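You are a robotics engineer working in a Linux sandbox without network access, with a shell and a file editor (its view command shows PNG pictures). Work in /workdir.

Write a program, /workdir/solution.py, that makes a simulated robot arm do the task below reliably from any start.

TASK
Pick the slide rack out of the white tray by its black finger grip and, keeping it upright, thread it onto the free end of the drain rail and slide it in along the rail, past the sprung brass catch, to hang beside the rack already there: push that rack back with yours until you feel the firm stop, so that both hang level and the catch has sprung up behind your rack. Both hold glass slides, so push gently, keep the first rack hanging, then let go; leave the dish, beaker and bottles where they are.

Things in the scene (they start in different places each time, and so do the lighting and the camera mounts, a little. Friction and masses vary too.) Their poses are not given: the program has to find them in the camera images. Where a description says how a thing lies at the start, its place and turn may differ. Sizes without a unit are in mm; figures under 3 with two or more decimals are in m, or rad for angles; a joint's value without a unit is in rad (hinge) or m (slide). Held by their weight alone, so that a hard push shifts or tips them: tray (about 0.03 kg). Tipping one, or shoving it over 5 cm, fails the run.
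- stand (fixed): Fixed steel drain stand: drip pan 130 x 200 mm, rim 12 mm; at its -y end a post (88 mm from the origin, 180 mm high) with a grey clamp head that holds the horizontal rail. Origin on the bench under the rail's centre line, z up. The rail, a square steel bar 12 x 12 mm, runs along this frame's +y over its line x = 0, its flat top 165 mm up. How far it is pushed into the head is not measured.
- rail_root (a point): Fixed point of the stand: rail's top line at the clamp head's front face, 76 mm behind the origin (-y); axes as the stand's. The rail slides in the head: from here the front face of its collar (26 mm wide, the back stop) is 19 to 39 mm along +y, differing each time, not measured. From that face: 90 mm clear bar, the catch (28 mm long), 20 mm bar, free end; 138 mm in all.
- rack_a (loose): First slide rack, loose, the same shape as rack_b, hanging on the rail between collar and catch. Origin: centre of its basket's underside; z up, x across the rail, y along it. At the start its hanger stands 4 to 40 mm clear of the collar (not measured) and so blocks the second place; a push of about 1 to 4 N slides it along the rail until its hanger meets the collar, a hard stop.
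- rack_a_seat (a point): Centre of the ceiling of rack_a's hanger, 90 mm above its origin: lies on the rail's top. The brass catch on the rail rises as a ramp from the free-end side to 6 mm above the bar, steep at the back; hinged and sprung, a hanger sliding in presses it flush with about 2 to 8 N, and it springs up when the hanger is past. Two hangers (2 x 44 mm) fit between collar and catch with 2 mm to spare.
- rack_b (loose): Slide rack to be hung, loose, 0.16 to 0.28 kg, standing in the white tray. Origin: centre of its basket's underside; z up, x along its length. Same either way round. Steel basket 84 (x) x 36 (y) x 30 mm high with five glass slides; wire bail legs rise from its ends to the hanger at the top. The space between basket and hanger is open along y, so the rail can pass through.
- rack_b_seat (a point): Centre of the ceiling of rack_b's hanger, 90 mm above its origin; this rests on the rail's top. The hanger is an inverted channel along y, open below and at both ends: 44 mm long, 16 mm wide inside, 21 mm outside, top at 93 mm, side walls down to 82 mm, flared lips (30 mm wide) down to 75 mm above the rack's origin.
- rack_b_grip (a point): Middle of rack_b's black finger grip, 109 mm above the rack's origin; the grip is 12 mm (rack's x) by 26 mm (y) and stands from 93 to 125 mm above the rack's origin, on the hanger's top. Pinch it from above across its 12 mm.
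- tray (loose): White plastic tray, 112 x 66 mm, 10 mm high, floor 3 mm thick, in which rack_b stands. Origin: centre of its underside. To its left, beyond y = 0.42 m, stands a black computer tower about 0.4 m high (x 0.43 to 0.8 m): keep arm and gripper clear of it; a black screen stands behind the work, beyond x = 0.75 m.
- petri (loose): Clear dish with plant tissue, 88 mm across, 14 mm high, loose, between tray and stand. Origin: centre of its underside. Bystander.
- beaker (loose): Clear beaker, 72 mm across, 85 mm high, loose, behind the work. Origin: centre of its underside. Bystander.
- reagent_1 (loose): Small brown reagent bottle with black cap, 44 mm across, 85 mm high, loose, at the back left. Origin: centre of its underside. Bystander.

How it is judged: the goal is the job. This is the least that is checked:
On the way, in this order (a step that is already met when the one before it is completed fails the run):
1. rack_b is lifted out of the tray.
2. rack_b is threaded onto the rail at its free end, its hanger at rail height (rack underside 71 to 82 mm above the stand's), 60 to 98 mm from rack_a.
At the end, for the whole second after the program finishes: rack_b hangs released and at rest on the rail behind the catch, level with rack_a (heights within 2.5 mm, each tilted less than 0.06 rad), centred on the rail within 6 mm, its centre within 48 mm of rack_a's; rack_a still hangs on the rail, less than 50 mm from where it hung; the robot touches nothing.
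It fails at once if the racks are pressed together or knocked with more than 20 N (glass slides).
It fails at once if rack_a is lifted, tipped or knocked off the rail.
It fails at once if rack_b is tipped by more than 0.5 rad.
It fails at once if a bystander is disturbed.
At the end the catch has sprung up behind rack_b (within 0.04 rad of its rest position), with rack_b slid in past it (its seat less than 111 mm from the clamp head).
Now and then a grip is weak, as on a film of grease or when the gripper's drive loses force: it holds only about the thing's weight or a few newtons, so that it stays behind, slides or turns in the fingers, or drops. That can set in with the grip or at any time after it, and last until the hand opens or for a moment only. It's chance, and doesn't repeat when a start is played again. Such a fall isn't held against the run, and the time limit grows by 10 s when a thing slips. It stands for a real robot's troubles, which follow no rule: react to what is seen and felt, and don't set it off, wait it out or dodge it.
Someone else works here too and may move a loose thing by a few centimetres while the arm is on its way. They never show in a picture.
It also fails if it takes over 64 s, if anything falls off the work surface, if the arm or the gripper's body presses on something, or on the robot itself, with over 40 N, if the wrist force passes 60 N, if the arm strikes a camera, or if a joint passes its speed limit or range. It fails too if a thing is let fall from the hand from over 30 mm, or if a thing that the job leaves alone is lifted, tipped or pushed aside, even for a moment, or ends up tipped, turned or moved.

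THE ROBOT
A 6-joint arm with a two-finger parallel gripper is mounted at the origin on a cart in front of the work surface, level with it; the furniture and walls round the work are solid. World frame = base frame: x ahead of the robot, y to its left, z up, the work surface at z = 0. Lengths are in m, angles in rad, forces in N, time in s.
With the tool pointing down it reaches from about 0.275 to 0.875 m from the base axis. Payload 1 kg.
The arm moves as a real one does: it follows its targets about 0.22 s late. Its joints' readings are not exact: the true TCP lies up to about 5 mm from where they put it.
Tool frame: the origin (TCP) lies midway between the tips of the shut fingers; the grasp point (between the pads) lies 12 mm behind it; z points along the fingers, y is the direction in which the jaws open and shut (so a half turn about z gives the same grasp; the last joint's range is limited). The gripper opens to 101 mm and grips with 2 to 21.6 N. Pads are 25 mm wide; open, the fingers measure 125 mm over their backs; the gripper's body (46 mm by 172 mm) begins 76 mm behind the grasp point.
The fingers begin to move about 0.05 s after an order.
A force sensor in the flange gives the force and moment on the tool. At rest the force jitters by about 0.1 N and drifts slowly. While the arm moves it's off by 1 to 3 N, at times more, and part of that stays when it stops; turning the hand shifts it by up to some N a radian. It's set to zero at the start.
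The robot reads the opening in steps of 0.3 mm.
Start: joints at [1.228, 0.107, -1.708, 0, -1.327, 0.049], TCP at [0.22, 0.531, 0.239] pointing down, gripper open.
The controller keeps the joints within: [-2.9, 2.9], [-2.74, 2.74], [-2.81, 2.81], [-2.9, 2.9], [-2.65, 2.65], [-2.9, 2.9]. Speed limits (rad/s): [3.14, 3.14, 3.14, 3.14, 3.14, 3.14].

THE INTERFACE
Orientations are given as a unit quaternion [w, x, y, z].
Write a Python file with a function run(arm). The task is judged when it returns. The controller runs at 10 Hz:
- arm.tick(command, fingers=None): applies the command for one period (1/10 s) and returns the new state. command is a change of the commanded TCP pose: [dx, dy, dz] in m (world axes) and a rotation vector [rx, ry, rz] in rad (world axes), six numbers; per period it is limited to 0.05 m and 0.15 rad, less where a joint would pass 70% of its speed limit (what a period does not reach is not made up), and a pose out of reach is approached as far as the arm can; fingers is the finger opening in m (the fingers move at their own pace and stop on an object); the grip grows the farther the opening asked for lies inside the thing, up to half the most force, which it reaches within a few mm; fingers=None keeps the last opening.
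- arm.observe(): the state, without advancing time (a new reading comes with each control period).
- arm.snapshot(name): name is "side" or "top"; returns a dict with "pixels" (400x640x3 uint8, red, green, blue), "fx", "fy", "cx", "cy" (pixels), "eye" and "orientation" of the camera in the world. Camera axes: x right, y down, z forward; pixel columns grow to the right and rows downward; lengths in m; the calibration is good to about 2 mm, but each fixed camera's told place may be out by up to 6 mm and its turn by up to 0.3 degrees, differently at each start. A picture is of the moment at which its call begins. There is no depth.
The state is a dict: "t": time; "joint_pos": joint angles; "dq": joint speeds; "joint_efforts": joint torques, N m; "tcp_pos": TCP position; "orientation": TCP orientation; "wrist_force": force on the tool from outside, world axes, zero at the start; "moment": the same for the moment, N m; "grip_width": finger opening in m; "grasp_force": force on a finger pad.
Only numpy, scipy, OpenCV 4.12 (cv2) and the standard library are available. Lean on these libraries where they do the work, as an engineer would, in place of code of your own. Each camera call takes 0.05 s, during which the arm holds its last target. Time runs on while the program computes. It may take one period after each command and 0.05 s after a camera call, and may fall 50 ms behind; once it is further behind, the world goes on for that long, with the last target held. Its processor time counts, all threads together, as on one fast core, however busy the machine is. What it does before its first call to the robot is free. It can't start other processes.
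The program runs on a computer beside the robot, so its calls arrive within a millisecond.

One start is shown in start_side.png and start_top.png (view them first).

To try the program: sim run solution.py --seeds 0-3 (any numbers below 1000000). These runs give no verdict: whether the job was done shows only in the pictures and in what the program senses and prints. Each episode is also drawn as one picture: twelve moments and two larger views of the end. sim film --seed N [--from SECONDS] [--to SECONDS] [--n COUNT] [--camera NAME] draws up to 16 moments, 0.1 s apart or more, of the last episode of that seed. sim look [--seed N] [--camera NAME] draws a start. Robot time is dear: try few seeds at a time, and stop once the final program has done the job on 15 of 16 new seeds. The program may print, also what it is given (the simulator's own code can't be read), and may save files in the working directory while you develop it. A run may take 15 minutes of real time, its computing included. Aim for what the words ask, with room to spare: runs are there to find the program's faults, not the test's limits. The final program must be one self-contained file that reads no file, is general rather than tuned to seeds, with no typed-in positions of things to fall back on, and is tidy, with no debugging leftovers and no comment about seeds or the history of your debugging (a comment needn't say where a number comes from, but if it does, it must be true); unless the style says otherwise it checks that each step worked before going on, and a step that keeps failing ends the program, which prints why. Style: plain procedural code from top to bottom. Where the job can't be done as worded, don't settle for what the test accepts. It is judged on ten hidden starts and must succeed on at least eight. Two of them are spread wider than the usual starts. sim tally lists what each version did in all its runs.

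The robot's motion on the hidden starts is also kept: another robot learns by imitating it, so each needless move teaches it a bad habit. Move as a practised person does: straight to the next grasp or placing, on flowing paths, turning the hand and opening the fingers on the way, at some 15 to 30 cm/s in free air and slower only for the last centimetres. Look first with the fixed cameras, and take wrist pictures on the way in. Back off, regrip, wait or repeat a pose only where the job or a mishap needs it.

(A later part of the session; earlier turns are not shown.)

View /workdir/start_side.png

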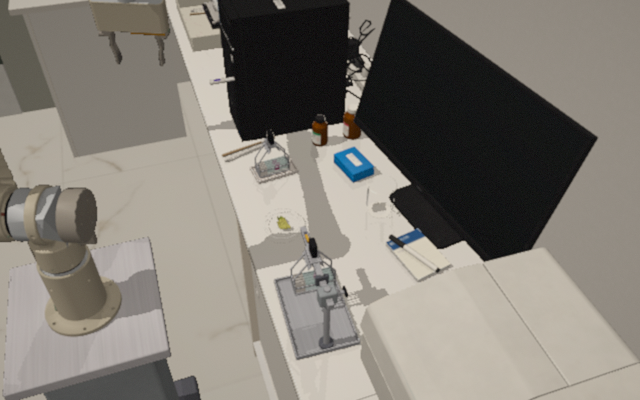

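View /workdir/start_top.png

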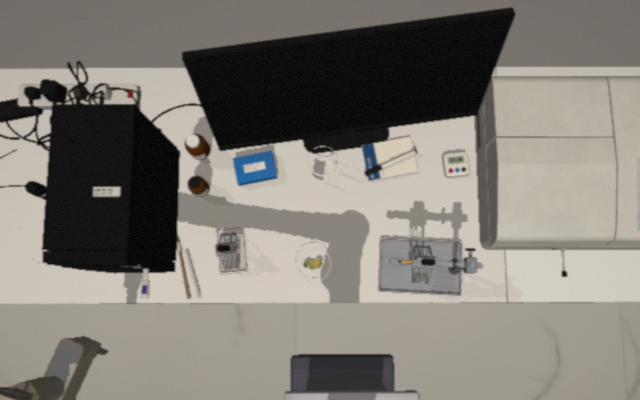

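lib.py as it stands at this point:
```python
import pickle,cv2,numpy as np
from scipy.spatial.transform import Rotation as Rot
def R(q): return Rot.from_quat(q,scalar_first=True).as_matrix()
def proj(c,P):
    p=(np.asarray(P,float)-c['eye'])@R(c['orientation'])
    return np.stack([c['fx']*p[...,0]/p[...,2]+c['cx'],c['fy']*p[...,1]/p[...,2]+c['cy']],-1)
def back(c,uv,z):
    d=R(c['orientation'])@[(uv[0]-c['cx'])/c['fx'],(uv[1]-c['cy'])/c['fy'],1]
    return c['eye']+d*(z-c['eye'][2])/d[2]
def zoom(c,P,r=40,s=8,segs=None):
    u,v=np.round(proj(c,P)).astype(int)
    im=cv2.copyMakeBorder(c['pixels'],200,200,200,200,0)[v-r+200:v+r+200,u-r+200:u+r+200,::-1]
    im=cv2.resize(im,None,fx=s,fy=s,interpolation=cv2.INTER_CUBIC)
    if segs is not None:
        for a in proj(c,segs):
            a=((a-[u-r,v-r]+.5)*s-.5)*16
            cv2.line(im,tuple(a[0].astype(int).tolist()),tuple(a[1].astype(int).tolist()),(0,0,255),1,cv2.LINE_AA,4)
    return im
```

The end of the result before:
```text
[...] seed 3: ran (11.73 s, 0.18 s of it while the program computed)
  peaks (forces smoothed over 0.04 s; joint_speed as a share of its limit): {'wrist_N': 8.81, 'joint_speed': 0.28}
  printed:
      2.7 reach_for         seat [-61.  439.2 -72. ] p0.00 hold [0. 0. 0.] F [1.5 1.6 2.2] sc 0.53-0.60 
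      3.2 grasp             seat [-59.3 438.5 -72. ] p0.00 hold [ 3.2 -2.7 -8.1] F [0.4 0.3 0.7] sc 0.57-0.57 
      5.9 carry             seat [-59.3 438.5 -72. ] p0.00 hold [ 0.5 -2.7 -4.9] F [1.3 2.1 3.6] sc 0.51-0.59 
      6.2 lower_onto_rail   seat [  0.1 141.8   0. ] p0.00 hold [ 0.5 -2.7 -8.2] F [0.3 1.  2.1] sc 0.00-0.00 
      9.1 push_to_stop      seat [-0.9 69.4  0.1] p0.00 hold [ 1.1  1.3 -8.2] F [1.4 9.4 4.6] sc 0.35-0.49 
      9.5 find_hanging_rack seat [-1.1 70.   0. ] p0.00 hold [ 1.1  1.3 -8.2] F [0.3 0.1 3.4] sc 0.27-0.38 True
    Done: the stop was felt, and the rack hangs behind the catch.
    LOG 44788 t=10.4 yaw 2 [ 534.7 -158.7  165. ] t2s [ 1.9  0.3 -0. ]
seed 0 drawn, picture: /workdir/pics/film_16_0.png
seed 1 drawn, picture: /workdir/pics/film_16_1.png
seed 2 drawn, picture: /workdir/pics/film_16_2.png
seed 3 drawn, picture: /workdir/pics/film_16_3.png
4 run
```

View /workdir/pics/film_16_1.png

```bash
cd /workdir; cat > tr.py <<'E'
from lib import *
import sys
np.set_printoptions(precision=1,suppress=True,linewidth=200)
L,I,rail=pickle.load(open(f'logs/{sys.argv[1]}.pkl','rb'));r=rail['axes'];o=rail['collar']
for s,p in L:
    if float(sys.argv[2])<=s['t']<=float(sys.argv[3]): print('%.2f'%s['t'],(p-o)@r*1e3,(s['tcp_pos']-o)@r*1e3,s['wrist_force']@r,s['moment']@r*100,'%.1f %.1f'%(s['grip_width']*1e3,s['grasp_force']))
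E
cat > fin.py <<'E'
from lib import *
import sys
A=[];B=[]
for k in sys.argv[1:]:
    L,I,rail=pickle.load(open(f'logs/{k}.pkl','rb'))
    P=rail['collar']+rail['axes']@[0,.06,-.01]
    A.append(np.vstack([zoom(I[1][2],P,40,6),zoom(I[-2][2],P,40,6)]))
while len(A)%4: A.append(A[0]*0)
cv2.imwrite('c1.png',np.vstack([np.hstack(A[i:i+4]) for i in range(0,len(A),4)]))
E
python3 tr.py 71214 5 11; python3 fin.py 25195 71214 47377 44788
```

View /workdir/c1.png

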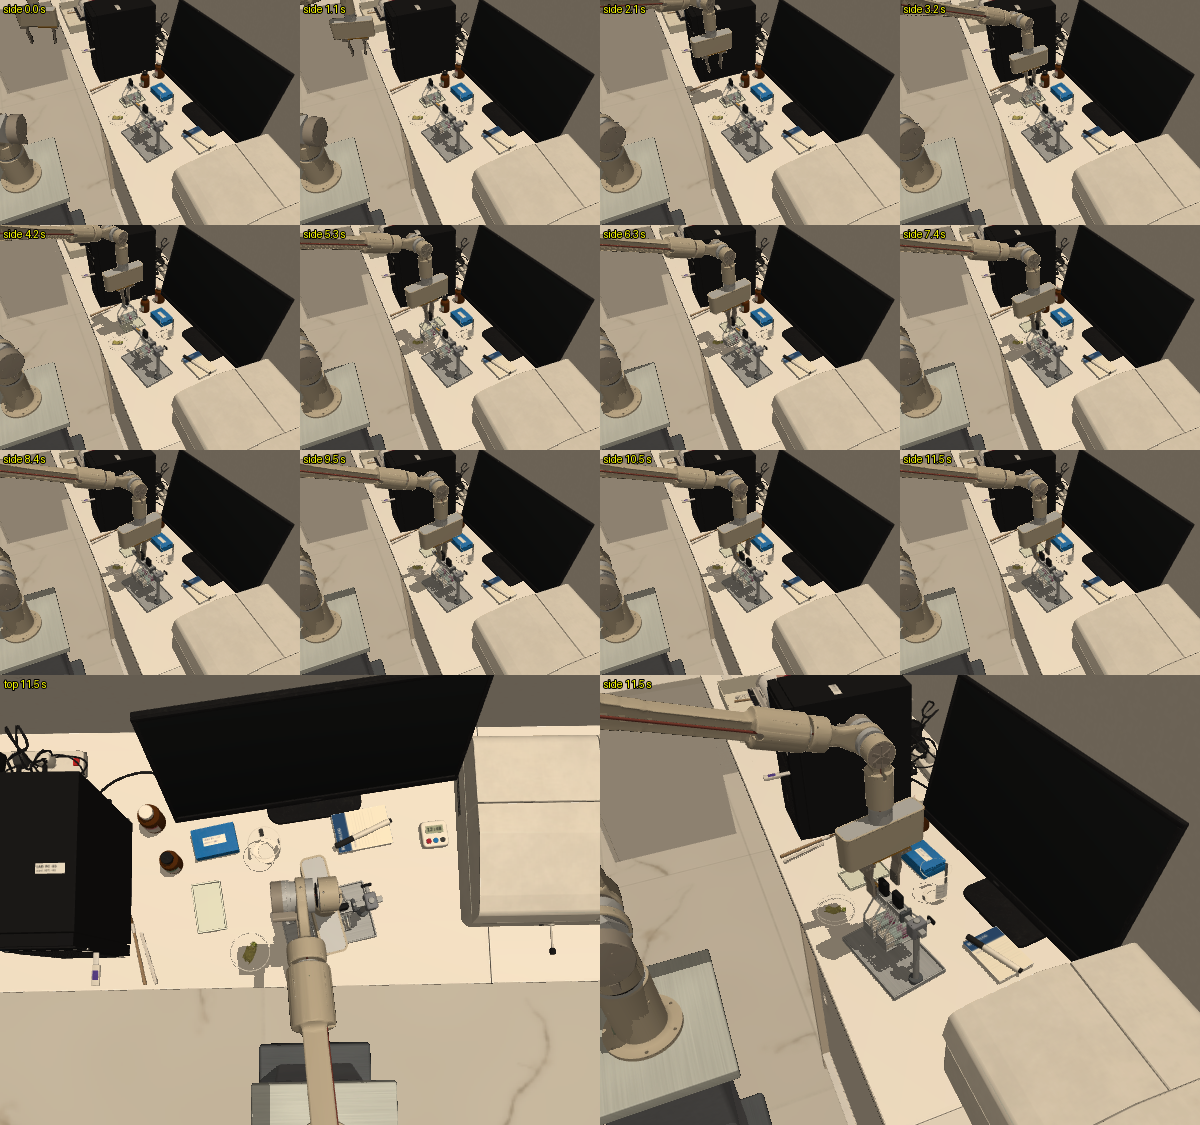

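```text
5.06 [ -1.4 169.1  25.9] [ -1.3 188.8  26.9] [ 1.1  2.4 -2.1] [ 0.3  1.5 -1.7] 11.8 10.8
5.16 [ -1.4 162.5  24.4] [ -1.4 180.1  26.3] [ 1.5  1.8 -1.4] [ 2.8 -0.1 -0.9] 11.8 10.8
5.31 [ -1.2 155.1  21.3] [ -1.4 168.6  25.2] [ 1.6  2.4 -1.8] [ 0.1 -0.3 -2.5] 11.8 10.8
5.41 [ -1.2 152.4  18.3] [ -1.3 162.7  23.6] [ 1.2  1.4 -1.9] [ 1.1  0.8 -1.5] 11.8 10.8
5.56 [ -1.1 151.1  13.7] [ -1.7 156.   19.5] [ 2.4  1.8 -1.8] [ 1.   2.1 -2.4] 11.8 10.8
5.66 [ -1.  151.   12.2] [ -1.3 153.8  17. ] [ 1.4  2.2 -1.6] [ 1.6 -2.4 -1.4] 11.8 10.8
5.81 [ -1. 151.  11.] [ -0.8 152.3  13.4] [ 2.1  1.3 -2.4] [  0.1 -15.8  -1.6] 11.8 10.8
5.91 [ -1.  151.    9.8] [ -0.8 152.   12.1] [ 2.2  2.3 -1.9] [  3.4 -15.3  -0.8] 11.8 10.8
6.01 [ -1.  151.    8.6] [ -0.8 151.8  11. ] [ 1.8  2.1 -1.7] [  2.3 -16.8  -0.6] 11.8 10.8
6.11 [ -1.  151.    7.4] [ -0.8 151.7   9.7] [ 2.6  2.3 -1.8] [  2.2 -20.7  -1.5] 11.8 10.8
6.21 [ -1.  151.    6.2] [ -0.8 151.7   8.7] [ 2.1  2.7 -0.6] [  0.8 -18.   -0.2] 11.8 10.8
6.31 [ -1. 151.   5.] [ -0.7 151.7   8.7] [1.1 2.5 1.5] [7.3 0.6 0.2] 11.8 10.8
6.41 [ -1.  149.    9.7] [ -0.6 151.6   8.7] [-0.1  3.   3.7] [10.2 17.3 -1. ] 11.8 10.8
6.51 [ -1.  146.    9.7] [ -0.2 151.    8.7] [1.7 2.8 3.2] [17.   5.6 -1.9] 11.8 10.8
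6.66 [ -1.2 142.    9.7] [ -0.7 149.3   8.8] [2.1 4.7 3.3] [39.9 -7.2 -0.9] 11.8 10.8
6.76 [ -1.2 137.5   9.7] [ -0.7 146.9   9.4] [2.1 4.5 4.3] [44.7 -9.1 -1.2] 11.8 10.8
6.86 [ -1.2 133.    9.7] [ -0.7 143.    9.9] [3.1 5.5 3.5] [ 39.3 -10.8  -2.5] 11.8 10.8
7.01 [ -1.1 128.5   9.7] [ -0.7 136.    9. ] [3.7 2.9 2.4] [ 19.3 -36.2  -3.3] 11.8 10.8
7.11 [ -1.1 124.    9.7] [ -0.7 132.5   9. ] [3.5 4.  1.9] [ 18.8 -43.9  -3.2] 11.8 10.8
7.21 [ -1.1 119.5   9.7] [ -0.7 128.6   8.8] [3.5 3.  1.3] [ 19.8 -52.8  -4.4] 11.8 10.8
7.36 [ -1.4 115.    9.7] [ -0.7 122.7   9. ] [3.8 2.6 1.6] [ 16.2 -61.7  -5.7] 11.8 10.8
7.46 [ -1.4 110.5   9.7] [ -0.7 119.6   9.2] [4.4 3.2 1.2] [ 18.9 -66.6  -4.9] 11.8 10.8
7.56 [ -1.3 106.    9.7] [ -0.8 115.6   9.4] [4.9 2.9 1. ] [ 21.5 -71.4  -6.4] 11.8 10.8
7.71 [ -0.9 101.5   9.7] [ -0.8 109.7   9.5] [6.  3.1 1.3] [ 22.  -77.9  -7.7] 11.8 10.8
7.81 [-0.5 97.   9.7] [ -0.8 106.4   9.5] [5.7 3.4 1.6] [ 26.7 -79.3  -7.7] 11.8 10.8
7.91 [-0.2 92.5  9.7] [ -0.8 102.8   9.3] [5.3 3.4 1. ] [ 35.9 -78.2  -5.8] 11.8 10.8
8.06 [ 0.2 88.   9.7] [-0.8 96.4  9.1] [4.8 4.3 1.5] [ 32.7 -74.7  -6.5] 11.8 10.8
8.16 [ 0.3 83.5  9.7] [-0.7 93.1  9. ] [6.1 4.  1.1] [ 39.  -72.   -7.4] 11.8 10.8
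8.26 [ 0.6 80.4  9.7] [-0.7 88.8  8.9] [4.2 3.4 1. ] [ 35.9 -67.7  -5.4] 11.8 10.8
8.41 [ 0.6 78.6  9.7] [-0.7 83.2  8.8] [4.8 3.1 0.8] [ 19.5 -60.5  -5.9] 11.8 10.8
8.51 [ 0.7 77.3  9.7] [-0.7 81.5  8.7] [4.2 3.5 1.1] [ 39.3 -56.4  -5.7] 11.8 10.8
8.61 [ 0.6 76.   9.7] [-0.7 81.4  8.7] [3.8 6.6 1.6] [ 78.8 -48.2  -6.1] 11.8 10.8
8.76 [ 0.4 74.7  9.7] [-0.7 81.3  8.8] [3.5 8.8 2.3] [126.6 -40.5  -4.7] 11.8 10.8
8.86 [ 0.3 73.4  9.7] [-0.7 81.3  8.8] [3.1 9.8 2.7] [148.7 -39.6  -5.1] 11.8 10.8
8.96 [ 0.2 72.1  9.7] [-0.7 81.2  8.9] [ 2.9 11.3  2.7] [172.3 -38.4  -4. ] 11.8 10.8
9.11 [ 0.1 70.8  9.7] [-0.7 81.2  9. ] [ 3.3 12.   3. ] [203.6 -39.2  -4.9] 11.8 10.8
9.21 [ 0.  69.5  9.7] [-0.7 81.1  9. ] [ 3.3 13.2  3.7] [224.2 -39.6  -4.5] 11.8 10.8
9.31 [-0.1 68.2  9.7] [-0.7 81.   9.1] [ 3.5 14.9  3.6] [247.2 -40.6  -3.9] 11.8 10.8
9.46 [-0.  66.9  9.7] [-0.7 79.7  9.6] [ 3.4 14.3  4.1] [247.  -33.4  -4.6] 11.8 10.8
9.56 [-0.1 65.6  9.7] [-0.7 79.1  9.8] [ 3.7 15.   5.1] [263.1 -31.   -5.5] 11.8 10.8
9.66 [-0.7 79.1  9.8] [-0.7 78.  10.2] [ 3.  14.   5.9] [250.3 -25.9  -4.9] 11.8 10.8
9.76 [-0.7 79.1  9.8] [-0.7 78.  10.1] [ 3.  10.1  4.1] [158.  -27.6  -3.6] 11.8 10.8
9.86 [-0.7 79.1  9.8] [-2.5 74.7  9.2] [ 2.2  1.2 -0.1] [  2.7 -10.   -3.3] 15.2 0.3
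9.96 [-0.7 79.1  9.8] [-4.4 77.3  6.5] [ 1.6  2.1 -1.4] [ 8.5  0.1 -1.9] 27.3 0.0
10.11 [-0.7 79.1 14.8] [-2.8 78.   8.2] [1.9 1.8 0.6] [ 3.7 -1.9 -2.2] 44.5 0.0
```

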